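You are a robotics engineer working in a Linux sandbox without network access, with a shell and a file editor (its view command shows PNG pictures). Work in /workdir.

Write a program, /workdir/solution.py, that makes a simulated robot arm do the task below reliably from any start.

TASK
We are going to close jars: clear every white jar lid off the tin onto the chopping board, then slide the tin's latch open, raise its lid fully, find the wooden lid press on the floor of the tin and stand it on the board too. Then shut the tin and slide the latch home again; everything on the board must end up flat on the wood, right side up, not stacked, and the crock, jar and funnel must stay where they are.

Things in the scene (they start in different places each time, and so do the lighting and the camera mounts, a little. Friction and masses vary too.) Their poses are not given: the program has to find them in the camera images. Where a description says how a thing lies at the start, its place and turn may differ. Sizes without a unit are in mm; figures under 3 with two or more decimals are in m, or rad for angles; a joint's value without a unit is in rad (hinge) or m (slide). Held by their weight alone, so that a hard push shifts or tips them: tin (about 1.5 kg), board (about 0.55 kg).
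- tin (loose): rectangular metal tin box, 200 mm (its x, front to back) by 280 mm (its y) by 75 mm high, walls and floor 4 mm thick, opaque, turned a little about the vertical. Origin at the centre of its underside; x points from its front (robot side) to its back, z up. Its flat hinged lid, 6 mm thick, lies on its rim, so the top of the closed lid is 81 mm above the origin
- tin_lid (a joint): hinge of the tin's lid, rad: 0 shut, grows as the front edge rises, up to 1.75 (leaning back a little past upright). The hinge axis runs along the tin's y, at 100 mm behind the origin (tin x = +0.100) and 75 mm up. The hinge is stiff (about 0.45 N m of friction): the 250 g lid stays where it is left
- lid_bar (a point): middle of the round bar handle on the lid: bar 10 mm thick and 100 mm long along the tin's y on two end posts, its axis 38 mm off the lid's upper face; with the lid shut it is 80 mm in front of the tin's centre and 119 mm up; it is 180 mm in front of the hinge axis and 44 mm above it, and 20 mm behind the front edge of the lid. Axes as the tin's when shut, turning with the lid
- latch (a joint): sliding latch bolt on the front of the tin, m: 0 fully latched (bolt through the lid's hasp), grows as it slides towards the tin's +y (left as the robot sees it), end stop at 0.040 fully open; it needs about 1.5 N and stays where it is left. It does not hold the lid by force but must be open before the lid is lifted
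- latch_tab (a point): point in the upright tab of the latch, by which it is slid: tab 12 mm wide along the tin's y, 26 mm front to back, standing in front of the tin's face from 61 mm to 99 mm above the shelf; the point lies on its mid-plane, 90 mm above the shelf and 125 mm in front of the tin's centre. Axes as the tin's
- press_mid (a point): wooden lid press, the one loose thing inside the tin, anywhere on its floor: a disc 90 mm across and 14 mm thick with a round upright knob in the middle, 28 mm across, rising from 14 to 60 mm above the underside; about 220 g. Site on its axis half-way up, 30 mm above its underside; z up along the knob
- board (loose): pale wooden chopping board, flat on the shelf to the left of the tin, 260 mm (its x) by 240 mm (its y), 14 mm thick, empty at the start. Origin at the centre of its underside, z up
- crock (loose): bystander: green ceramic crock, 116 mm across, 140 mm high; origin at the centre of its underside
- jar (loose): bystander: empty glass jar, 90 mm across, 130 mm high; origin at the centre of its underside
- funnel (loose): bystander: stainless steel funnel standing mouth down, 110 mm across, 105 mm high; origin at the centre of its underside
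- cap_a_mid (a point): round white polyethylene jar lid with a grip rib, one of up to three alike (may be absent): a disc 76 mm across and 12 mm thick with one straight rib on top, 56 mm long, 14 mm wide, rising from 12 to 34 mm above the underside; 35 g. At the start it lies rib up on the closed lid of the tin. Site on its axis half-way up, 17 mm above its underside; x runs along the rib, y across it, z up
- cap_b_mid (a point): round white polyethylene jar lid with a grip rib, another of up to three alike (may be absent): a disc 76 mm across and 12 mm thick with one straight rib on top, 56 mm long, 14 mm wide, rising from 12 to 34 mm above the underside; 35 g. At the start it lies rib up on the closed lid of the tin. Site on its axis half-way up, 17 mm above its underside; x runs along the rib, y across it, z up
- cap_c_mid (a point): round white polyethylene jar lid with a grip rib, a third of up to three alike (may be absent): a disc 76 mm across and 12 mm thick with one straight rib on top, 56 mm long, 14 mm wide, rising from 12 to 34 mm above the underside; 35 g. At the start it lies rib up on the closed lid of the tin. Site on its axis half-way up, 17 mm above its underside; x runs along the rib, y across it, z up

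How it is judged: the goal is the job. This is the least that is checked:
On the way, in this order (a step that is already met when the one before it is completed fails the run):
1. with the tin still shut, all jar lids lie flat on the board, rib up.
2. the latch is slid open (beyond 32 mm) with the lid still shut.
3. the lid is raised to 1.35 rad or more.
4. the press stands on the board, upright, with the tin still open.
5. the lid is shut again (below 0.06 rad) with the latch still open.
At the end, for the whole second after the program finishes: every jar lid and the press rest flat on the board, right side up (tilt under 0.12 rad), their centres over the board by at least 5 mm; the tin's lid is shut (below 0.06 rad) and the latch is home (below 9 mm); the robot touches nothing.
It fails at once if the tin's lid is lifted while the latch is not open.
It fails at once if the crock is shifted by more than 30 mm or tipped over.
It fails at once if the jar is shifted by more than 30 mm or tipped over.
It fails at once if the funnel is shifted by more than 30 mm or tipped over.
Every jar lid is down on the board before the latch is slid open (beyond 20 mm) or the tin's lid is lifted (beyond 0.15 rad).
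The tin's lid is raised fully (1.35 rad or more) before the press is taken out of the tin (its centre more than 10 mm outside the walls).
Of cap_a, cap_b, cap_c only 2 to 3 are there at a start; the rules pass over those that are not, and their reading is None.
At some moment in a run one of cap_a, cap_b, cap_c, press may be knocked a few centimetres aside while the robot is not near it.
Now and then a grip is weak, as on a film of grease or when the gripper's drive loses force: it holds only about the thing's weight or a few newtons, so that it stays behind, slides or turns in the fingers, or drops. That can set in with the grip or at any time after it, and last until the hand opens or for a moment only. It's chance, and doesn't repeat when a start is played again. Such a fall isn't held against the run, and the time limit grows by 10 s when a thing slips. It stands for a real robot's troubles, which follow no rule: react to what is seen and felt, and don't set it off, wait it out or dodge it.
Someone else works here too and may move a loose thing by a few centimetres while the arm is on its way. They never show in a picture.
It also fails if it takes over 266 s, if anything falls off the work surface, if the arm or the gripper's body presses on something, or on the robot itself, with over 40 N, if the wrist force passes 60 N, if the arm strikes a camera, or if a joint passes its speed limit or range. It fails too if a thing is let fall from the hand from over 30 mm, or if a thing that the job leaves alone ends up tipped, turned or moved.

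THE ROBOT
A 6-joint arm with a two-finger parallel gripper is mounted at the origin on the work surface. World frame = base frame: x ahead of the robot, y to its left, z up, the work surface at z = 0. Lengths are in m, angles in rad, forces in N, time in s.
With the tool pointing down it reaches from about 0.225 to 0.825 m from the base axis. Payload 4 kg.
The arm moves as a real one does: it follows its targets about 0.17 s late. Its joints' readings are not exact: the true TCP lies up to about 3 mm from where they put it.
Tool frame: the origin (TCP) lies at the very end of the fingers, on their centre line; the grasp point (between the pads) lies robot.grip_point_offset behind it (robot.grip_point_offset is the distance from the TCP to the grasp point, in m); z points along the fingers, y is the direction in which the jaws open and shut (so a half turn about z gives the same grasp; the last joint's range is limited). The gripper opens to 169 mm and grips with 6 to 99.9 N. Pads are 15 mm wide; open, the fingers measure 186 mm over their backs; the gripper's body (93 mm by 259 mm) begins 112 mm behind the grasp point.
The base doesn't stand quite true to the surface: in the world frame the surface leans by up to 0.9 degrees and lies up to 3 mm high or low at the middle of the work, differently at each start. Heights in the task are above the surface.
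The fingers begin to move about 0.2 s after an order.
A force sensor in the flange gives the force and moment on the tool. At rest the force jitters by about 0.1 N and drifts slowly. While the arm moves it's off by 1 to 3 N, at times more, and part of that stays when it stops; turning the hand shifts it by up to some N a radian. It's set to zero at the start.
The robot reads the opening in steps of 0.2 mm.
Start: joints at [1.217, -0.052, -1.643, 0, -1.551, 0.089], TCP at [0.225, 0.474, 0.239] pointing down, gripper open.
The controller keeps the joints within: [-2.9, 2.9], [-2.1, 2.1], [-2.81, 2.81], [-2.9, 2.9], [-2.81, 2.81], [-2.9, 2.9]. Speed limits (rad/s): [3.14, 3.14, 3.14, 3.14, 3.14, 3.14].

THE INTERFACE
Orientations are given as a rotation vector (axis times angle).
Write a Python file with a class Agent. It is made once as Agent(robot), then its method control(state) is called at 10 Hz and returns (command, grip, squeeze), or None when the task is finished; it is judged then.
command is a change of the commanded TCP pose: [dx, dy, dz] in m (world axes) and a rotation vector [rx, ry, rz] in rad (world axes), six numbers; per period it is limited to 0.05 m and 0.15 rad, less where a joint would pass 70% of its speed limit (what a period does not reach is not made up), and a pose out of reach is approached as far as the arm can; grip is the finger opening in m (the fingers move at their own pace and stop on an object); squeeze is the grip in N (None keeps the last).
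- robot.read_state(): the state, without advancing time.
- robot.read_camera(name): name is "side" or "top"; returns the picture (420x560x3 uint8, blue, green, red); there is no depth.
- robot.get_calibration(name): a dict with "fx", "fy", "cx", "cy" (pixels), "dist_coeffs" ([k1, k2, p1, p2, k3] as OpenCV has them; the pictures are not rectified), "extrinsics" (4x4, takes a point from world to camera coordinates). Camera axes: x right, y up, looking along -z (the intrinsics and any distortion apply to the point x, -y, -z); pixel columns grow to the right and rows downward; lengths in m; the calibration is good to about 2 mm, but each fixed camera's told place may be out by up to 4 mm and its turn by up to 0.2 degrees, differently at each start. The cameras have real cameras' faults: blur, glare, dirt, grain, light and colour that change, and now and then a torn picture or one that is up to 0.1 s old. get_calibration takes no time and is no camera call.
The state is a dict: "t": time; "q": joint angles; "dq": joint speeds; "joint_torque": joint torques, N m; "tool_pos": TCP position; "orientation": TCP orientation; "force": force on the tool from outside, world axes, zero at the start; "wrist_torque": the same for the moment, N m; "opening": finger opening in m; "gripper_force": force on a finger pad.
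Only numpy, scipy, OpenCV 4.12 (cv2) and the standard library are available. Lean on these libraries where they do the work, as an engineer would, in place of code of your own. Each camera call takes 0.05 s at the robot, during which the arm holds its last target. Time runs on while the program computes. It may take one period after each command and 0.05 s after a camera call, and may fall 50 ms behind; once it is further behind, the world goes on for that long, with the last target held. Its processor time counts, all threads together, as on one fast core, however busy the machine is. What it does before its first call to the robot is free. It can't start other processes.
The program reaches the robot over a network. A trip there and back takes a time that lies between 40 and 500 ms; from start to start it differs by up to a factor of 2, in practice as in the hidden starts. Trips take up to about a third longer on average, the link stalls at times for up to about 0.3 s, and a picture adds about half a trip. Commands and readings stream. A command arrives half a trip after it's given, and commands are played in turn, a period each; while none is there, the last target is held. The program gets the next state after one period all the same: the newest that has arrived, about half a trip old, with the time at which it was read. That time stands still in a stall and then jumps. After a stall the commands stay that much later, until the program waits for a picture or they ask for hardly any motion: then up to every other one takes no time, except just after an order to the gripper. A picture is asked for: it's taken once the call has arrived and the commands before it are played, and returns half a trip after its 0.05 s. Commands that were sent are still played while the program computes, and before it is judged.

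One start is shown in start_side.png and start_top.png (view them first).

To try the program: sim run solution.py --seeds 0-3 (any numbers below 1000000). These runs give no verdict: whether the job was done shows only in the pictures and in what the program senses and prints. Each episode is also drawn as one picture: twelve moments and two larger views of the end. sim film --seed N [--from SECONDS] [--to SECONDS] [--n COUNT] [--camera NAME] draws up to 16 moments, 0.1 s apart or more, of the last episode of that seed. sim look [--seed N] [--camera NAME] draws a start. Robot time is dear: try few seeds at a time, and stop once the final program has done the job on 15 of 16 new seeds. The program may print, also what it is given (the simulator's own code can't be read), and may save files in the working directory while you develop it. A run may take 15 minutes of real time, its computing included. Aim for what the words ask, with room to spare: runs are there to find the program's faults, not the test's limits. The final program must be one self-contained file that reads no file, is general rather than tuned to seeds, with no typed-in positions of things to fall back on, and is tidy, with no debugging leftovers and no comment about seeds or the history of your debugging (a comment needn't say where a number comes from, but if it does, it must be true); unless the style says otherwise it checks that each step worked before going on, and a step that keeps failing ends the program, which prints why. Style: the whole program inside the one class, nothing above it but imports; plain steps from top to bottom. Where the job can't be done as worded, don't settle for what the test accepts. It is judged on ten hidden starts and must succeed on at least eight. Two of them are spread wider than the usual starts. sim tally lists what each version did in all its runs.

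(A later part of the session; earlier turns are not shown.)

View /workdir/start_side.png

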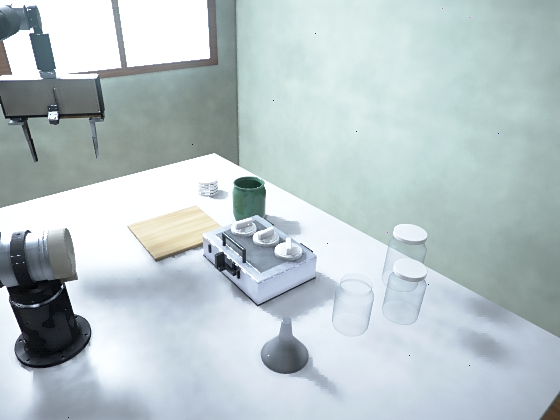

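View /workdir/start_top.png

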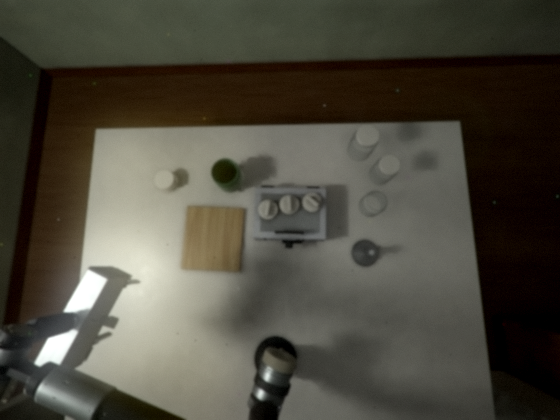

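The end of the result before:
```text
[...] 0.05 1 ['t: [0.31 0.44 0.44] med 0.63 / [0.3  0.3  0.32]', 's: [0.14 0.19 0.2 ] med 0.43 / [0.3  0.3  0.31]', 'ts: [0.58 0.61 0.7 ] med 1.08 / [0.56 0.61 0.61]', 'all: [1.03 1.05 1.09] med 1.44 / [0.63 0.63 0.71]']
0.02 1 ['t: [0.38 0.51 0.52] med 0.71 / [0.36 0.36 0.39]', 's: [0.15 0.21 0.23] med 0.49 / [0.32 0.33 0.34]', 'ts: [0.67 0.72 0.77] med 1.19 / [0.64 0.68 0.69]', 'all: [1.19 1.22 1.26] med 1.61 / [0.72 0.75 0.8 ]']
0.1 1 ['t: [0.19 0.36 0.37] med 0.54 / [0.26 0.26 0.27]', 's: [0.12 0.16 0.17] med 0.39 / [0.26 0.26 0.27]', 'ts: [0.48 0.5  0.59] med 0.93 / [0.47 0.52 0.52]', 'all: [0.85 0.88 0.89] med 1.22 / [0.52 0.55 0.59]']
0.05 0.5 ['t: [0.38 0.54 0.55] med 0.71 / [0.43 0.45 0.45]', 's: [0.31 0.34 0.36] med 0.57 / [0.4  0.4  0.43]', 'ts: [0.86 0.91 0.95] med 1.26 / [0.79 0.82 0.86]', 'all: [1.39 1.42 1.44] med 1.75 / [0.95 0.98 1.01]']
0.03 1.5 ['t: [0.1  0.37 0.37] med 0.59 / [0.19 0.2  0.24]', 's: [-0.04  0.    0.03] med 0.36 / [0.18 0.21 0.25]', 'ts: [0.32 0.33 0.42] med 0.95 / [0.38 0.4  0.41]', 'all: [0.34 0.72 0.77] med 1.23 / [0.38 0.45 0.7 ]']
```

```bash
cd /workdir; cat > exp1.py <<'E'
import numpy as np, pickle
from scipy.spatial.transform import Rotation as Rot
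class Agent:
    def __init__(s, robot):
        s.r=robot; s.g=s.main(); s.log=[]; s.grip=.169; s.sq=15; s.tag=''; s.ims=[]
    def control(s, st):
        s.st=st
        c=next(s.g,None)
        if c is None:
            pickle.dump((s.log,s.ims),open('/workdir/exp1.pkl','wb')); return None
        s.log.append(dict(st,cmd=s.p.copy(),tag=s.tag,grip=s.grip))
        return c,s.grip,s.sq
    def to(s,p,R=None):
        R=s.R if R is None else R
        c=np.r_[p-s.p,(R*s.R.inv()).as_rotvec()]; s.p=np.array(p);s.R=R; return c
    def move(s,p,yaw,v=.3):
        p0,R0=s.p.copy(),s.R; R=Rot.from_euler('xz',[np.pi,yaw]); w=(R*R0.inv()).as_rotvec()
        n=int(np.ceil(max(np.linalg.norm(p-p0)/v,np.linalg.norm(w)/1.2)*15))+2
        for i in range(1,n+1):
            u=i/n;u=u*u*(3-2*u); yield s.to(p0+(p-p0)*u,Rot.from_rotvec(w*u)*R0)
    def wait(s,n):
        for i in range(n): yield np.zeros(6)
    def snap(s): s.ims.append({c:s.r.read_camera(c) for c in('top','side')})
    def main(s):
        s.p=s.st['tool_pos'].copy(); s.R=Rot.from_rotvec(s.st['orientation'])
        tin=np.array([.597,-.114,-.095]); c,n=np.cos(tin[2]),np.sin(tin[2])
        T=lambda x,y,z:np.array([tin[0]+c*x-n*y,tin[1]+n*x+c*y,z])
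        s.tag='look'; yield from s.move(np.array([.27,.1,.22]),0); yield from s.wait(8); s.snap()
        s.tag='over'; s.grip=0; yield from s.move(T(-.04,0,.17),tin[2]); yield from s.wait(12); s.snap()
        s.tag='down'; yield from s.move(T(-.04,0,.095),tin[2],.08); yield from s.wait(6)
        f0=s.st['force'].copy(); s.tag='touch'
        for i in range(50):
            if s.st['force'][2]-f0[2]>4: break
            yield s.to(s.p-[0,0,.0006])
        s.tag='hold'; yield from s.wait(8)
        s.tag='up'; yield from s.move(T(-.04,0,.16),tin[2],.15); s.grip=.04
        yield from s.move(T(-.127,0,.16),tin[2],.15); yield from s.wait(6)
        s.tag='dl'; yield from s.move(T(-.127,0,.085),tin[2],.08); yield from s.wait(6); s.snap()
        f0=s.st['force'].copy(); s.tag='push'
        for i in range(40):
            if s.st['force'][1]-f0[1]>4.5: break
            yield s.to(s.p-.0008*np.array([-n,c,0]))
        s.tag='hold2'; yield from s.wait(8)
        s.tag='back';yield from s.move(T(-.127,0,.085),tin[2],.05); yield from s.wait(6)
        s.tag='push2'
        for i in range(25):
            yield s.to(s.p+.001*np.array([-n,c,0]))
        yield from s.wait(6)
        s.tag='back';yield from s.move(T(-.127,0.008,.085),tin[2],.05); 
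        yield from s.move(T(-.127,0.008,.2),tin[2],.15)
        s.tag='far'; yield from s.move(T(.1,0,.27),tin[2]+np.pi/2,.2); yield from s.wait(6)
        yield from s.move(T(.16,0,.25),tin[2]+np.pi/2,.1); yield from s.wait(6); s.snap()
E
sim run exp1.py --seeds 2-2; python3 - <<'E'
import pickle,numpy as np,cv2
np.set_printoptions(linewidth=200,suppress=True,precision=1)
L,ims=pickle.load(open('exp1.pkl','rb'))
for i,s in enumerate(L):
    if s['tag'] in('touch','hold','push','hold2','push2') or i%2==0: print(i,s['tag'],round(s['t'],2),s['cmd']*1e3,(s['tool_pos']-s['cmd'])*1e3,s['force'],round(s['opening']*1e3,1),round(s['gripper_force'],1))
print(L[-1]['q'])
cv2.imwrite('/tmp/a.png',cv2.vconcat([cv2.hconcat([d['top'],d['side']]) for d in ims]))
E
```

View /tmp/a.png

```text
seed 2: ran (37.68 s)
  peaks (forces smoothed over 0.04 s; joint_speed as a share of its limit): {'wrist_N': 14.77, 'joint_speed': 0.34}
seed 2 drawn, picture: /workdir/pics/film_34_2.png
1 run
0 look 0.0 [223.9 472.2 237.1] [-0.3  2.5  0.1] [0. 0. 0.] 169.2 0.0
2 look 0.13 [226.2 453.9 236.2] [-2.6 20.8  1. ] [ 0.1 -0.1 -0.5] 169.2 0.0
4 look 0.33 [230.2 421.  234.7] [-7.1 50.7  3.6] [-2.1  2.  -0.3] 168.9 0.0
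6 look 0.53 [235.6 377.5 232.7] [-8.7 73.8  4.8] [0.2 0.4 0.4] 168.9 0.0
8 look 0.74 [241.9 327.2 230.4] [-10.   90.2   5.9] [-0.4  0.4 -0.3] 168.9 0.0
10 look 0.94 [248.5 273.9 228. ] [-10.9 100.5   6.7] [-1.2 -0.1  0.6] 168.9 0.0
12 look 1.13 [254.9 221.7 225.6] [-11.2 104.9   7.1] [-0.5 -1.7  1.1] 168.9 0.0
14 look 1.33 [260.8 174.3 223.4] [-10.3  99.6   6.9] [-0.6 -2.  -1.7] 168.9 0.0
16 look 1.53 [265.6 135.6 221.6] [-8.6 86.6  6.2] [-0.7 -0.7 -2. ] 168.9 0.0
18 look 1.74 [268.8 109.5 220.4] [-6.5 63.3  5. ] [-1.9 -2.2 -0.2] 168.9 0.0
20 look 1.93 [270. 100. 220.] [-3.4 36.3  3.7] [-3.1 -1.5 -0.2] 168.9 0.0
22 look 2.14 [270. 100. 220.] [-0.7 10.1  2.4] [-2.1 -2.4  0.1] 168.9 0.0
24 look 2.33 [270. 100. 220.] [0.7 1.  1.7] [-2.4 -1.2  0.5] 168.9 0.0
26 look 2.54 [270. 100. 220.] [ 1.  -0.2  1.4] [-2.1 -1.1 -0.1] 168.9 0.0
28 look 2.74 [270. 100. 220.] [ 1.  -0.3  1.4] [-1.9 -0.9 -0.2] 168.9 0.0
30 over 3.45 [278.   94.1 218.6] [-6.8  5.6  2.8] [-2.2 -1.4 -0. ] 168.9 0.0
32 over 3.65 [299.9  78.1 214.8] [-28.1  21.5   6.3] [-2.2 -1.7  0.4] 168.9 0.0
34 over 3.85 [332.   54.6 209.2] [-51.9  38.    8.8] [-3.1 -0.6  1.2] 139.6 0.0
36 over 4.03 [371.1  26.  202.4] [-72.2  53.3  12.9] [-1.4 -1.4 -0.6] 93.5 0.0
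38 over 4.24 [413.6  -5.1 195. ] [-82.9  61.5  15. ] [-2.6 -1.4 -0. ] 40.8 0.0
40 over 4.46 [456.1 -36.2 187.6] [-84.   62.6  15.3] [-3.2 -0.4  0.5] 1.3 0.0
42 over 4.66 [495.1 -64.8 180.8] [-81.1  60.5  14.9] [-2.4 -1.2  1. ] 0.4 0.0
44 over 4.85 [527.3 -88.3 175.2] [-72.9  54.4  13.5] [-2.  -0.6 -0.8] 0.4 0.0
46 over 5.05 [ 549.1 -104.3  171.4] [-54.8  41.6  10.4] [-3.2 -1.4 -0.4] 0.4 0.0
48 over 5.25 [ 557.2 -110.2  170. ] [-31.   23.    5.9] [-1.4 -1.  -0. ] 0.4 0.0
50 over 5.44 [ 557.2 -110.2  170. ] [-10.2   6.3   2. ] [-2.5 -1.1  0.2] 0.4 0.0
52 over 5.65 [ 557.2 -110.2  170. ] [-0.4  0.1  1.2] [-2.3 -1.2 -0.4] 0.4 0.0
54 over 5.86 [ 557.2 -110.2  170. ] [1.5 0.4 1.4] [-2.8 -2.2  0.4] 0.4 0.0
56 over 6.05 [ 557.2 -110.2  170. ] [1.6 0.5 1.5] [-3.1 -1.4  0.4] 0.4 0.0
58 over 6.25 [ 557.2 -110.2  170. ] [1.  0.2 1.4] [-2.1 -1.6 -0.1] 0.4 0.0
60 over 6.45 [ 557.2 -110.2  170. ] [ 0.8 -0.3  1.4] [-2.2 -1.6  0.3] 0.4 0.0
62 down 7.16 [ 557.2 -110.2  167.1] [ 0.8 -0.3  4.2] [-2.7 -1.5 -0.2] 0.4 0.0
64 down 7.37 [ 557.2 -110.2  159.5] [ 0.8 -0.3 11.8] [-2.5 -1.3  0.1] 0.4 0.0
66 down 7.57 [ 557.2 -110.2  148.6] [ 2.6 -0.5 21. ] [-2.5 -1.4  0.9] 0.4 0.0
68 down 7.76 [ 557.2 -110.2  135.8] [ 1.6 -0.4 25.3] [-3.  -1.6  0. ] 0.4 0.0
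70 down 7.96 [ 557.2 -110.2  122.7] [ 1.3 -0.4 27.1] [-2.6 -1.7  0.9] 0.4 0.0
72 down 8.16 [ 557.2 -110.2  110.6] [ 1.3 -0.3 26.4] [-2.3 -1.6  0.6] 0.4 0.0
74 down 8.37 [ 557.2 -110.2  101.2] [ 1.3 -0.3 22.3] [-2.6 -1.3  0.4] 0.4 0.0
76 down 8.57 [ 557.2 -110.2   95.7] [ 1.3 -0.3 16. ] [-2.1 -1.9 -0.3] 0.4 0.0
78 down 8.76 [ 557.2 -110.2   95. ] [ 1.3 -0.3  8. ] [-2.  -1.5 -0.5] 0.4 0.0
80 down 8.96 [ 557.2 -110.2   95. ] [ 1.3 -0.3  2.8] [-2.3 -1.3 -0.1] 0.4 0.0
82 down 9.17 [ 557.2 -110.2   95. ] [ 1.4 -0.3  1.6] [-2.2 -1.5  0.2] 0.4 0.0
84 touch 9.36 [ 557.2 -110.2   94.4] [ 1.3 -0.3  2. ] [-1.9 -1.7  0.2] 0.4 0.0
85 touch 9.45 [ 557.2 -110.2   93.8] [ 1.3 -0.3  2.6] [-2.4 -1.3 -0.2] 0.4 0.0
86 touch 9.56 [ 557.2 -110.2   93.2] [ 1.3 -0.3  3.2] [-2.2 -1.8  0.3] 0.4 0.0
87 touch 9.62 [ 557.2 -110.2   92.6] [ 1.3 -0.3  3.7] [-2.3 -1.5  0.2] 0.4 0.0
88 touch 9.77 [ 557.2 -110.2   92. ] [ 1.3 -0.3  3.6] [-1.9 -1.3  0.3] 0.4 0.0
89 touch 9.87 [ 557.2 -110.2   91.4] [ 1.3 -0.3  3.9] [-2.3 -1.3  0.4] 0.4 0.0
90 touch 9.97 [ 557.2 -110.2   90.8] [ 1.3 -0.3  4.1] [-2.4 -1.7  0.4] 0.4 0.0
91 touch 10.06 [ 557.2 -110.2   90.2] [ 1.3 -0.3  4.3] [-2.2 -1.6  0.6] 0.4 0.0
92 touch 10.17 [ 557.2 -110.2   89.6] [ 1.3 -0.3  4.3] [-2.3 -1.5  0.2] 0.4 0.0
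93 touch 10.26 [ 557.2 -110.2   89. ] [ 1.3 -0.3  4.3] [-2.3 -2.   0.1] 0.4 0.0
94 touch 10.36 [ 557.2 -110.2   88.4] [ 1.3 -0.3  4.3] [-1.9 -1.9  0.1] 0.4 0.0
95 touch 10.46 [ 557.2 -110.2   87.8] [ 1.3 -0.3  4.3] [-2.2 -1.7  0.1] 0.4 0.0
96 touch 10.56 [ 557.2 -110.2   87.2] [ 1.3 -0.3  4.3] [-2.1 -1.6  0.1] 0.4 0.0
97 touch 10.66 [ 557.2 -110.2   86.6] [ 1.3 -0.3  4.3] [-1.9 -1.2 -0.1] 0.4 0.0
98 touch 10.77 [ 557.2 -110.2   86. ] [ 1.3 -0.3  4.3] [-2.  -1.8  0.1] 0.4 0.0
99 touch 10.87 [ 557.2 -110.2   85.4] [ 1.3 -0.3  4.3] [-2.3 -1.7 -0.1] 0.4 0.0
100 touch 10.95 [ 557.2 -110.2   84.8] [ 1.3 -0.3  4.4] [-2.  -1.9  0.3] 0.4 0.0
101 touch 11.06 [ 557.2 -110.2   84.2] [ 1.3 -0.3  4.3] [-2.1 -1.9  0.2] 0.4 0.0
102 touch 11.15 [ 557.2 -110.2   83.6] [ 1.3 -0.3  4.4] [-2.1 -1.7 -0.3] 0.4 0.0
103 touch 11.26 [ 557.2 -110.2   83. ] [ 1.3 -0.3  4.3] [-2.  -1.6  0.5] 0.4 0.0
104 touch 11.37 [ 557.2 -110.2   82.4] [ 1.3 -0.3  4.3] [-2.1 -1.9  0.5] 0.4 0.0
105 touch 11.47 [ 557.2 -110.2   81.8] [ 1.3 -0.3  4.3] [-2.3 -1.8  0.2] 0.4 0.0
106 touch 11.57 [ 557.2 -110.2   81.2] [ 1.3 -0.3  4.3] [-2.6 -1.9  0. ] 0.4 0.0
107 touch 11.67 [ 557.2 -110.2   80.6] [ 1.3 -0.3  4.3] [-2.3 -1.7  0.2] 0.4 0.0
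108 touch 11.76 [ 557.2 -110.2   80. ] [ 1.3 -0.3  4.3] [-2.  -1.4  0.5] 0.4 0.0
109 touch 11.87 [ 557.2 -110.2   79.4] [ 1.3 -0.2  4.3] [-1.7 -1.5  0.5] 0.4 0.0
110 touch 11.96 [ 557.2 -110.2   78.8] [ 1.3 -0.2  4.3] [-2.1 -1.6  0.8] 0.4 0.0
111 touch 12.04 [ 557.2 -110.2   78.2] [ 1.3 -0.2  4.4] [-2.1 -2.   0.4] 0.4 0.0
112 touch 12.16 [ 557.2 -110.2   77.6] [ 1.3 -0.2  4.3] [-2.1 -1.4  0.1] 0.4 0.0
113 touch 12.27 [ 557.2 -110.2   77. ] [ 1.3 -0.2  4.3] [-1.7 -1.8  0.6] 0.4 0.0
114 touch 12.36 [ 557.2 -110.2   76.4] [ 1.3 -0.2  4.3] [-2.  -1.3  0.3] 0.4 0.0
115 touch 12.45 [ 557.2 -110.2   75.8] [ 1.3 -0.2  4.4] [-1.9 -1.7  0.2] 0.4 0.0
116 touch 12.57 [ 557.2 -110.2   75.2] [ 1.3 -0.2  4.3] [-1.7 -1.8 -0.1] 0.4 0.0
117 touch 12.66 [ 557.2 -110.2   74.6] [ 1.3 -0.2  4.3] [-2.2 -1.8  0.5] 0.4 0.0
118 touch 12.77 [ 557.2 -110.2   74. ] [ 1.3 -0.2  4.3] [-2.2 -1.5  1.3] 0.4 0.7
119 hold 12.86 [ 557.2 -110.2   74. ] [ 1.3 -0.2  4.2] [-3.3 -1.5  4.3] 0.4 2.0
120 hold 12.96 [ 557.2 -110.2   74. ] [ 1.4 -0.2  4.2] [-3.9 -1.   7.7] 0.4 3.7
121 hold 13.06 [ 557.2 -110.2   74. ] [ 1.4 -0.2  4.1] [-5.1 -0.9 10.2] 0.4 5.0
122 hold 13.17 [ 557.2 -110.2   74. ] [ 1.4 -0.2  4.1] [-6.1 -0.6 13.2] 0.4 6.3
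123 hold 13.26 [ 557.2 -110.2   74. ] [ 1.4 -0.2  4.1] [-6.5 -0.4 14.1] 0.4 6.7
124 hold 13.36 [ 557.2 -110.2   74. ] [ 1.4 -0.2  4.1] [-6.7 -0.6 14.6] 0.4 6.9
125 hold 13.46 [ 557.2 -110.2   74. ] [ 1.4 -0.2  4.1] [-6.8 -0.6 14.4] 0.4 7.0
126 hold 13.56 [ 557.2 -110.2   74. ] [ 1.4 -0.2  4.1] [-6.7 -0.6 14.4] 0.4 7.0
128 up 13.77 [ 557.2 -110.2   81.5] [ 1.4 -0.2 -3.4] [-6.6 -0.2 14.1] 0.4 7.0
130 up 13.96 [ 557.2 -110.2   99.8] [  1.4  -0.2 -21.8] [-6.5  0.1 14.5] 0.4 7.0
132 up 14.16 [ 557.2 -110.2  122.8] [  0.6  -0.1 -42.5] [-1.1 -1.7 -0.5] 0.4 0.0
134 up 14.37 [ 557.2 -110.2  144.3] [  0.2  -0.1 -43.5] [-1.6 -1.8 -0.7] 0.4 0.0
136 up 14.56 [ 557.2 -110.2  158. ] [  1.3  -0.2 -34.2] [-2.5 -0.8 -0.6] 0.4 0.0
138 up 14.76 [ 555.2 -110.   160. ] [  3.5  -0.5 -15.1] [-2.6 -1.2  0.2] 0.4 0.0
140 up 14.97 [ 541.4 -108.7  160. ] [17.3 -1.8 -2.2] [-2.5 -1.5  0.5] 0.4 0.0
142 up 15.16 [ 519.8 -106.6  160. ] [37.8 -3.7  2.5] [-2.6 -0.9  0.5] 6.0 0.0
144 up 15.36 [ 496.6 -104.4  160. ] [47.1 -4.4  2.4] [-2.1 -0.6  0.6] 38.6 0.0
146 up 15.55 [ 478.1 -102.7  160. ] [44.9 -3.9  1.9] [-2.  -1.2  0.3] 40.0 0.0
148 up 15.76 [ 470.6 -102.   160. ] [27.9 -2.5  1.8] [-2.  -0.2  0.6] 40.0 0.0
150 up 15.96 [ 470.6 -102.   160. ] [10.3 -1.   1.7] [-1.6 -1.2  0.7] 40.0 0.0
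152 up 16.17 [ 470.6 -102.   160. ] [ 2.5 -0.4  1.5] [-2.3 -1.5 -0. ] 40.0 0.0
154 up 16.37 [ 470.6 -102.   160. ] [ 1.4 -0.3  1.3] [-1.7 -1.7  0.2] 40.0 0.0
156 dl 16.56 [ 470.6 -102.   157.1] [ 1.3 -0.3  4.1] [-1.6 -1.4  0.1] 40.0 0.0
158 dl 16.77 [ 470.6 -102.   149.5] [ 1.1 -0.3 11.6] [-1.5 -1.7  0.1] 40.0 0.0
160 dl 16.95 [ 470.6 -102.   138.6] [ 0.9 -0.2 20.2] [-1.9 -1.9  0.2] 40.0 0.0
162 dl 17.16 [ 470.6 -102.   125.8] [ 1.3 -0.3 29.2] [-2.9 -1.5  0.7] 40.0 0.0
164 dl 17.36 [ 470.6 -102.   112.7] [ 1.3 -0.3 33.3] [-2.6 -0.7  0.8] 40.0 0.0
166 dl 17.56 [ 470.6 -102.   100.6] [ 1.3 -0.3 33.3] [-1.9 -1.2  0.8] 40.0 0.0
168 dl 17.76 [ 470.6 -102.    91.2] [ 1.3 -0.3 29.8] [-2.3 -1.6 -0.2] 40.0 0.0
170 dl 17.96 [ 470.6 -102.    85.7] [ 1.3 -0.3 22.6] [-2.5 -1.7  0. ] 40.0 0.0
172 dl 18.16 [ 470.6 -102.    85. ] [ 1.3 -0.3 12.6] [-1.4 -1.6  0.4] 40.0 0.0
174 dl 18.36 [ 470.6 -102.    85. ] [ 1.3 -0.3  5. ] [-2.3 -1.4  0.6] 40.0 0.0
176 dl 18.57 [ 470.6 -102.    85. ] [ 1.3 -0.3  1.9] [-2.4 -1.  -0. ] 40.0 0.0
178 push 18.76 [ 470.5 -102.7   85. ] [1.4 0.5 1.5] [-2.9 -1.1  0.4] 40.0 0.0
179 push 19.42 [ 470.4 -103.5   85. ] [1.5 1.3 1.3] [-2.5 -1.   0.1] 40.0 0.0
180 push 19.52 [ 470.3 -104.3   85. ] [1.5 2.1 1.3] [-2.2 -1.   0.4] 40.0 0.0
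181 push 19.62 [ 470.3 -105.1   85. ] [1.6 2.7 1.3] [-2.7 -1.3 -0.2] 40.0 0.0
182 push 19.73 [ 470.2 -105.9   85. ] [1.5 3.  1.2] [-2.4 -1.6  0.3] 40.0 0.0
183 push 19.82 [ 470.1 -106.7   85. ] [1.4 3.1 1.1] [-2.2 -1.3  0.1] 40.0 0.0
184 push 19.93 [ 470.  -107.5   85. ] [1.2 3.  1. ] [-2.5 -0.9 -0.3] 40.0 0.0
185 push 20.02 [ 470.  -108.3   85. ] [1.1 3.  0.9] [-2.4 -1.1 -0.2] 40.0 0.0
186 push 20.12 [ 469.9 -109.1   85. ] [1.  3.  0.7] [-2.2 -1.1 -0. ] 40.0 0.0
187 push 20.21 [ 469.8 -109.9   85. ] [0.9 3.1 0.6] [-2.6 -1.  -0.4] 40.0 0.0
188 push 20.32 [ 469.7 -110.7   85. ] [0.8 3.  0.5] [-2.2 -1.2 -0.1] 40.0 0.0
189 push 20.43 [ 469.7 -111.5   85. ] [0.6 3.  0.4] [-2.4 -1.1  0.1] 40.0 0.0
190 push 20.51 [ 469.6 -112.3   85. ] [0.8 3.1 0.5] [-2.5 -1.  -0.5] 40.0 0.0
191 push 20.62 [ 469.5 -113.1   85. ] [1.1 2.9 0.9] [-2.6 -1.2 -0.5] 40.0 0.0
192 push 20.73 [ 469.4 -113.9   85. ] [1.3 2.9 1.1] [-1.9 -0.9 -0.5] 40.0 0.0
193 push 20.82 [ 469.4 -114.7   85. ] [1.4 3.  1.2] [-2.6 -0.9 -0.1] 40.0 0.0
194 push 20.92 [ 469.3 -115.5   85. ] [1.5 3.  1.3] [-2.2 -1.1 -0.1] 40.0 0.0
195 push 21.02 [ 469.2 -116.3   85. ] [1.5 3.  1.3] [-2.  -0.6  0. ] 40.0 0.0
196 push 21.12 [ 469.1 -117.1   85. ] [1.6 2.9 1.3] [-2.4 -0.8  0. ] 40.0 0.0
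197 push 21.21 [ 469.1 -117.9   85. ] [1.7 3.  1.3] [-2.6 -0.2  0.5] 40.0 0.6
198 push 21.32 [ 469.  -118.7   85. ] [1.7 3.1 1.3] [-2.3  0.4  0.1] 40.0 0.6
199 push 21.42 [ 468.9 -119.5   85. ] [1.7 3.1 1.3] [-1.7  0.6 -0.3] 40.0 0.6
200 push 21.52 [ 468.8 -120.3   85. ] [1.7 3.2 1.3] [-2.2  1.3 -0. ] 40.0 1.2
201 push 21.62 [ 468.8 -121.1   85. ] [1.7 3.2 1.3] [-2.1  1.5 -0.1] 40.0 1.2
202 push 21.72 [ 468.7 -121.9   85. ] [1.6 3.3 1.3] [-2.2  0.9  0.7] 40.0 1.2
203 push 21.82 [ 468.6 -122.7   85. ] [1.6 3.2 1.3] [-1.6  1.3 -0.1] 40.0 1.2
204 push 21.92 [ 468.5 -123.5   85. ] [1.6 3.2 1.3] [-1.4  0.7 -0. ] 40.0 1.2
205 push 22.02 [ 468.4 -124.3   85. ] [1.6 3.1 1.3] [-1.6  0.2 -0.3] 40.0 1.2
206 push 22.12 [ 468.4 -125.    85. ] [1.6 3.  1.3] [-1.9  1.2  0.1] 40.0 1.2
207 push 22.22 [ 468.3 -125.8   85. ] [1.6 3.1 1.3] [-1.5  1.4 -0.1] 40.0 1.2
208 push 22.32 [ 468.2 -126.6   85. ] [1.6 3.  1.3] [-2.   1.   0.2] 40.0 1.2
209 push 22.43 [ 468.1 -127.4   85. ] [1.6 3.  1.3] [-2.3  0.8 -0.7] 40.0 1.2
210 push 22.52 [ 468.1 -128.2   85. ] [1.6 3.1 1.3] [-1.9  0.8 -0.7] 40.0 1.2
211 push 22.62 [ 468. -129.   85.] [1.6 3.  1.3] [-2.1  0.5 -0.8] 40.0 1.2
212 push 22.72 [ 467.9 -129.8   85. ] [1.6 3.1 1.3] [-1.9  1.1 -1. ] 40.0 1.1
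213 push 22.82 [ 467.8 -130.6   85. ] [1.6 3.1 1.3] [-1.9  0.9 -0.3] 40.0 1.1
214 push 22.92 [ 467.8 -131.4   85. ] [1.6 3.1 1.3] [-2.1  1.2 -0.6] 40.0 1.1
215 push 23.02 [ 467.7 -132.2   85. ] [1.6 3.  1.3] [-2.2  1.2 -0.6] 40.0 1.1
216 push 23.12 [ 467.6 -133.    85. ] [1.6 3.1 1.3] [-2.4  0.8 -0.8] 40.0 1.1
217 push 23.23 [ 467.5 -133.8   85. ] [1.6 3.  1.2] [-1.9  1.  -0.7] 40.0 1.1
218 hold2 23.32 [ 467.5 -133.8   85. ] [1.5 2.3 1.2] [-2.2  1.1 -0.8] 40.0 1.1
219 hold2 23.43 [ 467.5 -133.8   85. ] [1.4 1.4 1.3] [-2.4  0.9 -1.2] 40.0 1.1
220 hold2 23.52 [ 467.5 -133.8   85. ] [1.4 0.7 1.3] [-2.5  0.8 -1.1] 40.0 1.0
221 hold2 23.62 [ 467.5 -133.8   85. ] [1.3 0.1 1.3] [-2.1  0.8 -1.3] 40.0 1.0
222 hold2 23.71 [ 467.5 -133.8   85. ] [ 1.3 -0.1  1.3] [-2.6  0.9 -1.7] 40.0 1.0
223 hold2 23.82 [ 467.5 -133.8   85. ] [ 1.3 -0.1  1.3] [-2.3  0.7 -1.5] 40.0 1.0
224 hold2 23.92 [ 467.5 -133.8   85. ] [ 1.3 -0.1  1.3] [-2.5  0.7 -1.4] 40.0 1.0
225 hold2 24.02 [ 467.5 -133.8   85. ] [ 1.3 -0.1  1.3] [-2.9  1.  -1.6] 40.0 1.0
226 back 24.12 [ 467.6 -133.2   85. ] [ 1.2 -0.8  1.3] [-2.3  0.8 -1.6] 40.0 1.0
228 back 24.32 [ 468.  -128.8   85. ] [ 0.8 -5.1  1.3] [-2.4  1.  -1.8] 40.0 1.2
230 back 24.51 [ 468.7 -121.8   85. ] [  0.2 -12.2   1.3] [-2.7 -0.3 -1.1] 40.0 0.6
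232 back 24.72 [ 469.4 -113.9   85. ] [  0.5 -16.9   1.7] [-2.6 -2.4 -0.3] 40.0 0.0
234 back 24.93 [ 470.1 -106.9   85. ] [  1.4 -16.1   2.5] [-2.1 -1.5 -0.1] 40.0 0.0
236 back 25.06 [ 470.5 -102.6   85. ] [  1.  -14.9   2. ] [-2.6 -1.6 -0.5] 40.0 0.0
238 back 25.31 [ 470.6 -102.    85. ] [ 1.3 -6.8  1.5] [-2.1 -1.4 -1.1] 40.0 0.0
240 back 25.51 [ 470.6 -102.    85. ] [ 1.4 -4.3  1.5] [-3.  -2.6  0.5] 40.0 0.6
242 back 25.72 [ 470.6 -102.    85. ] [ 1.4 -1.7  1.5] [-2.4 -3.2  0.6] 40.0 0.6
244 push2 25.92 [ 470.7 -101.    85. ] [ 1.3 -1.7  1.4] [-1.9 -3.3  0.8] 40.0 0.6
245 push2 26.01 [ 470.8 -100.    85. ] [ 1.2 -2.5  1.4] [-2.2 -2.9  0.6] 40.0 0.6
246 push2 26.12 [470.9 -99.   85. ] [ 1.1 -3.4  1.4] [-2.2 -3.4  0.8] 40.0 0.6
247 push2 26.23 [471. -98.  85.] [ 1.  -4.   1.4] [-2.5 -3.2  1.3] 40.0 0.6
248 push2 26.32 [471. -97.  85.] [ 0.9 -4.2  1.4] [-2.9 -3.   1.2] 40.0 0.6
249 push2 26.41 [471.1 -96.   85. ] [ 0.9 -4.4  1.4] [-2.6 -3.3  1.3] 40.0 0.6
250 push2 26.52 [471.2 -95.   85. ] [ 0.8 -4.3  1.4] [-2.5 -3.3  0.9] 40.0 0.6
251 push2 26.62 [471.3 -94.   85. ] [ 0.7 -4.2  1.4] [-2.5 -3.7  1.3] 40.0 0.6
252 push2 26.72 [471.4 -93.   85. ] [ 0.7 -4.3  1.3] [-2.9 -3.9  1.1] 40.0 0.6
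253 push2 26.82 [471.5 -92.   85. ] [ 0.6 -4.3  1.3] [-3.6 -3.6  1.6] 40.0 0.6
254 push2 26.93 [471.6 -91.   85. ] [ 0.6 -4.2  1.2] [-3.8 -3.4  1.4] 40.0 0.6
255 push2 27.02 [471.7 -90.   85. ] [ 0.6 -4.3  1.2] [-3.6 -3.4  0.6] 40.0 0.6
256 push2 27.12 [471.8 -89.   85. ] [ 0.6 -4.3  1.2] [-3.8 -3.3  0.8] 40.0 0.6
257 push2 27.21 [471.9 -88.   85. ] [ 0.6 -4.4  1.2] [-3.2 -3.3  0.6] 40.0 0.6
258 push2 27.32 [472. -87.  85.] [ 0.6 -4.3  1.2] [-3.4 -3.   0.7] 40.0 0.6
259 push2 27.42 [472.1 -86.   85. ] [ 0.6 -4.3  1.2] [-4.5 -3.1  0.3] 40.0 0.6
260 push2 27.52 [472.2 -85.   85. ] [ 0.6 -4.2  1.2] [-3.5 -3.   0.3] 40.0 0.6
261 push2 27.62 [472.3 -84.   85. ] [ 0.7 -4.1  1.2] [-3.6 -3.5  0.1] 40.0 0.6
262 push2 27.73 [472.4 -83.   85. ] [ 0.7 -4.1  1.2] [-3.7 -2.9  0.5] 40.0 0.6
263 push2 27.82 [472.5 -82.   85. ] [ 0.7 -4.1  1.2] [-3.9 -2.9  0. ] 40.0 0.6
264 push2 27.93 [472.6 -81.   85. ] [ 0.7 -4.1  1.2] [-3.7 -3.  -0.5] 40.0 0.6
265 push2 28.02 [472.7 -80.1  85. ] [ 0.8 -4.1  1.3] [-3.3 -2.8 -0.1] 40.0 0.6
266 push2 28.11 [472.8 -79.1  85. ] [ 0.8 -4.3  1.3] [-3.6 -2.8  0.2] 40.0 0.6
267 push2 28.23 [472.8 -78.1  85. ] [ 0.8 -4.2  1.3] [-3.1 -3.   0.2] 40.0 0.6
268 push2 28.32 [472.9 -77.1  85. ] [ 0.8 -4.1  1.3] [-3.7 -3.3  0.2] 40.0 0.6
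269 push2 28.36 [472.9 -77.1  85. ] [ 0.9 -3.8  1.3] [-3.7 -3.  -0. ] 40.0 0.6
270 push2 28.52 [472.9 -77.1  85. ] [ 1.  -2.2  1.3] [-3.4 -3.1  0.1] 40.0 0.6
271 push2 28.61 [472.9 -77.1  85. ] [ 1.1 -1.5  1.3] [-3.3 -2.9 -0.1] 40.0 0.6
272 push2 28.72 [472.9 -77.1  85. ] [ 1.2 -0.7  1.4] [-2.8 -3.6 -0. ] 40.0 0.6
273 push2 28.82 [472.9 -77.1  85. ] [ 1.2 -0.4  1.4] [-3.  -3.1  0.1] 40.0 0.6
274 push2 28.93 [472.9 -77.1  85. ] [ 1.3 -0.2  1.4] [-2.9 -2.8  0.2] 40.0 0.6
276 back 29.12 [472.7 -79.7  85. ] [1.5 2.5 1.4] [-3.2 -3.3  0.3] 40.0 0.6
278 back 29.32 [472.1 -85.5  85. ] [2.1 8.3 1.4] [-3.2 -3.1 -0. ] 40.0 0.6
280 back 29.52 [471.6 -91.3  85. ] [ 3.2 13.8  1.4] [-2.2 -2.2  0.5] 40.0 0.0
282 back 29.73 [471.3 -94.   85. ] [ 2.4 10.9  1.4] [-2.5 -0.8  0.7] 40.0 0.0
284 back 29.93 [471.3 -94.   91.4] [ 1.   4.3 -5.5] [-2.6 -2.2 -0.2] 40.0 0.0
286 back 30.12 [471.3 -94.  107.8] [  1.1   0.7 -21.8] [-2.3 -1.5 -0.3] 40.0 0.0
288 back 30.32 [471.3 -94.  130.3] [  0.9   0.  -40.2] [-1.9 -1.5 -1.2] 40.0 0.0
290 back 30.52 [471.3 -94.  154.7] [  1.2  -0.1 -49.3] [-2.9 -1.3 -1.3] 40.0 0.0
292 back 30.63 [471.3 -94.  177.2] [  1.4  -0.2 -60.5] [-3.2 -1.8 -0.6] 40.0 0.0
294 back 30.91 [471.3 -94.  193.6] [  1.9  -0.4 -45.4] [-2.  -2.3  0.9] 40.0 0.0
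296 back 31.11 [471.3 -94.  200. ] [  1.   -0.3 -41.4] [-2.3 -2.3 -1.3] 40.0 0.0
298 far 31.32 [476.6 -94.7 201.6] [ -3.8   0.3 -22.6] [-1.5 -2.4 -0. ] 40.0 0.0
300 far 31.52 [491.  -96.6 206.1] [-18.1   2.2 -12.2] [-1.9 -1.5 -0.4] 40.0 0.0
302 far 31.71 [512.4 -99.4 212.8] [-39.3   5.  -12.2] [-2.4 -1.5 -0.1] 40.0 0.0
304 far 31.92 [ 539.  -102.9  221. ] [-59.9   7.8 -16.9] [-2.8 -1.4 -0.3] 40.0 0.0
306 far 32.12 [ 568.6 -106.7  230.2] [-75.4   9.8 -21.7] [-3.5 -1.9 -1.1] 40.0 0.0
308 far 32.32 [ 599.3 -110.7  239.8] [-84.9  10.9 -24.5] [-2.1 -0.4 -0.2] 40.0 0.0
310 far 32.48 [ 628.9 -114.6  249. ] [-94.   12.  -27.2] [-1.8 -1.3  0.1] 40.0 0.0
312 far 32.73 [ 655.4 -118.1  257.2] [-84.2  10.5 -24.1] [-1.8 -1.1  0.4] 40.0 0.0
314 far 32.92 [ 676.9 -120.9  263.9] [-75.3   9.1 -21.3] [-1.  -1.8 -0. ] 40.0 0.0
316 far 33.12 [ 691.3 -122.8  268.4] [-61.6   7.3 -17. ] [-0.3 -0.3 -1.2] 40.0 0.0
318 far 33.32 [ 696.5 -123.5  270. ] [-40.5   4.5 -10.5] [-0.2  1.  -1. ] 40.0 0.0
320 far 33.52 [ 696.5 -123.5  270. ] [-18.8   1.7  -4. ] [-0.4 -0.2  0.5] 40.0 0.0
322 far 33.72 [ 696.5 -123.5  270. ] [-3.9 -0.3  0.3] [-0.2 -0.1  0.2] 40.0 0.0
324 far 33.92 [ 696.5 -123.5  270. ] [ 1.  -0.6  1.6] [-0.5  0.1 -0.4] 40.0 0.0
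326 far 34.11 [ 701.  -123.9  268.5] [-3.2  0.   3.1] [ 0.5  0.2 -0.2] 40.0 0.0
328 far 34.32 [ 712.  -125.   264.8] [-14.8   1.2   6.5] [-0.1  0.5 -0.1] 40.0 0.0
330 far 34.47 [ 726.4 -126.3  260. ] [-25.7   2.2  10.4] [ 0.1  0.5 -0.2] 40.0 0.0
332 far 34.72 [ 740.8 -127.7  255.2] [-27.9   2.3  11.3] [ 0.9 -0.2 -0.8] 40.0 0.0
334 far 34.92 [ 751.9 -128.8  251.5] [-29.8   2.4  11.9] [-0.5  0.2  0.1] 40.0 0.0
336 far 35.12 [ 756.3 -129.2  250. ] [-20.7   1.3   8.6] [-0.4  0.5 -0.3] 40.0 0.0
338 far 35.32 [ 756.3 -129.2  250. ] [-8.2 -0.   4.3] [0.7 0.5 0.1] 40.0 0.0
340 far 35.51 [ 756.3 -129.2  250. ] [ 0.2 -0.5  1.9] [ 0.8  0.6 -0.1] 40.0 0.0
342 far 35.73 [ 756.3 -129.2  250. ] [ 1.5 -0.3  1.5] [ 0.2  0.4 -0.3] 40.0 0.0
[-0.1  0.6 -0.9  0.  -1.7 -1.6]
```

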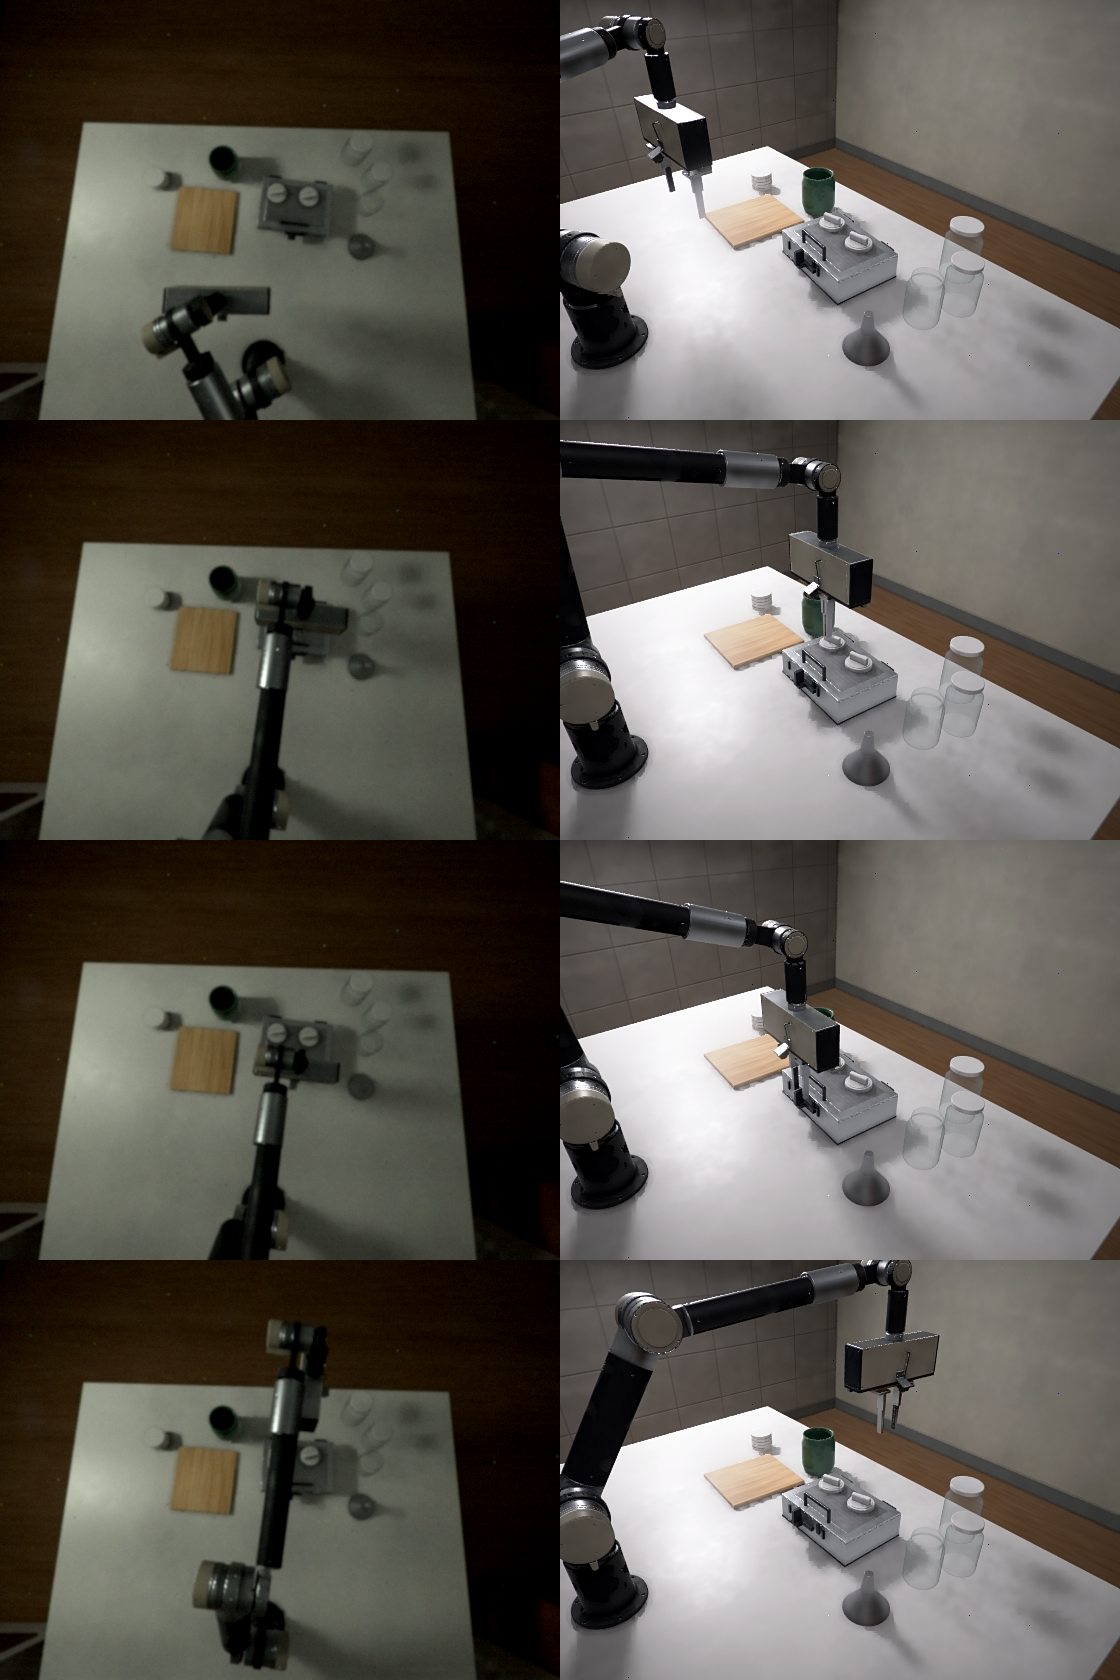

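```bash
cd /workdir; python3 - <<'E'
import pickle,numpy as np,cv2
from scipy.spatial.transform import Rotation as Rot
np.set_printoptions(linewidth=200,suppress=True,precision=4)
L,ims=pickle.load(open('exp1.pkl','rb'))
q=np.array([s['q'] for s in L]);p=np.array([s['tool_pos'] for s in L])
r=p[:,0]*np.cos(q[:,0])+p[:,1]*np.sin(q[:,0]); lat=-p[:,0]*np.sin(q[:,0])+p[:,1]*np.cos(q[:,0])
print(lat.mean(),lat.std(),(q[:,1]-q[:,2]-q[:,4])[::40])
a,b=q[:,1],q[:,1]-q[:,2];o=np.ones(len(a))
A=np.r_[np.c_[np.sin(a),np.cos(a),np.sin(b),np.cos(b),o,0*o],np.c_[np.cos(a),-np.sin(a),np.cos(b),-np.sin(b),0*o,o]]
x,res,*_=np.linalg.lstsq(A,np.r_[r,p[:,2]],rcond=None);print(x,np.sqrt(res/len(A)))
Lm=np.hypot(*x[:2])+np.hypot(*x[2:4])
for z in(.03,.15,.24,.27,.3,.33): print(z,np.sqrt(Lm**2-(z-x[5])**2)+x[4])
a=ims[3]['side'][20:190,270:400];b=ims[1]['side'][100:240,210:330]
cv2.imwrite('/tmp/a.png',cv2.hconcat([cv2.resize(a,(780,1020),interpolation=cv2.INTER_CUBIC),cv2.resize(b,(874,1020),interpolation=cv2.INTER_CUBIC)]))
E
```

View /tmp/a.png

```text
-0.04771113611597174 0.0005424477823288273 [3.142  3.144  3.1409 3.1406 3.141  3.1407 3.1393 3.1394 3.1352]
[ 0.4089  0.0003  0.5448  0.001  -0.     -0.1578] [0.0004]
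0.03 0.9349748341165374
0.15 0.9026153443408187
0.24 0.8667280852460062
0.27 0.8523215927375948
0.3 0.8365923162536874
0.33 0.8194640913468573
```

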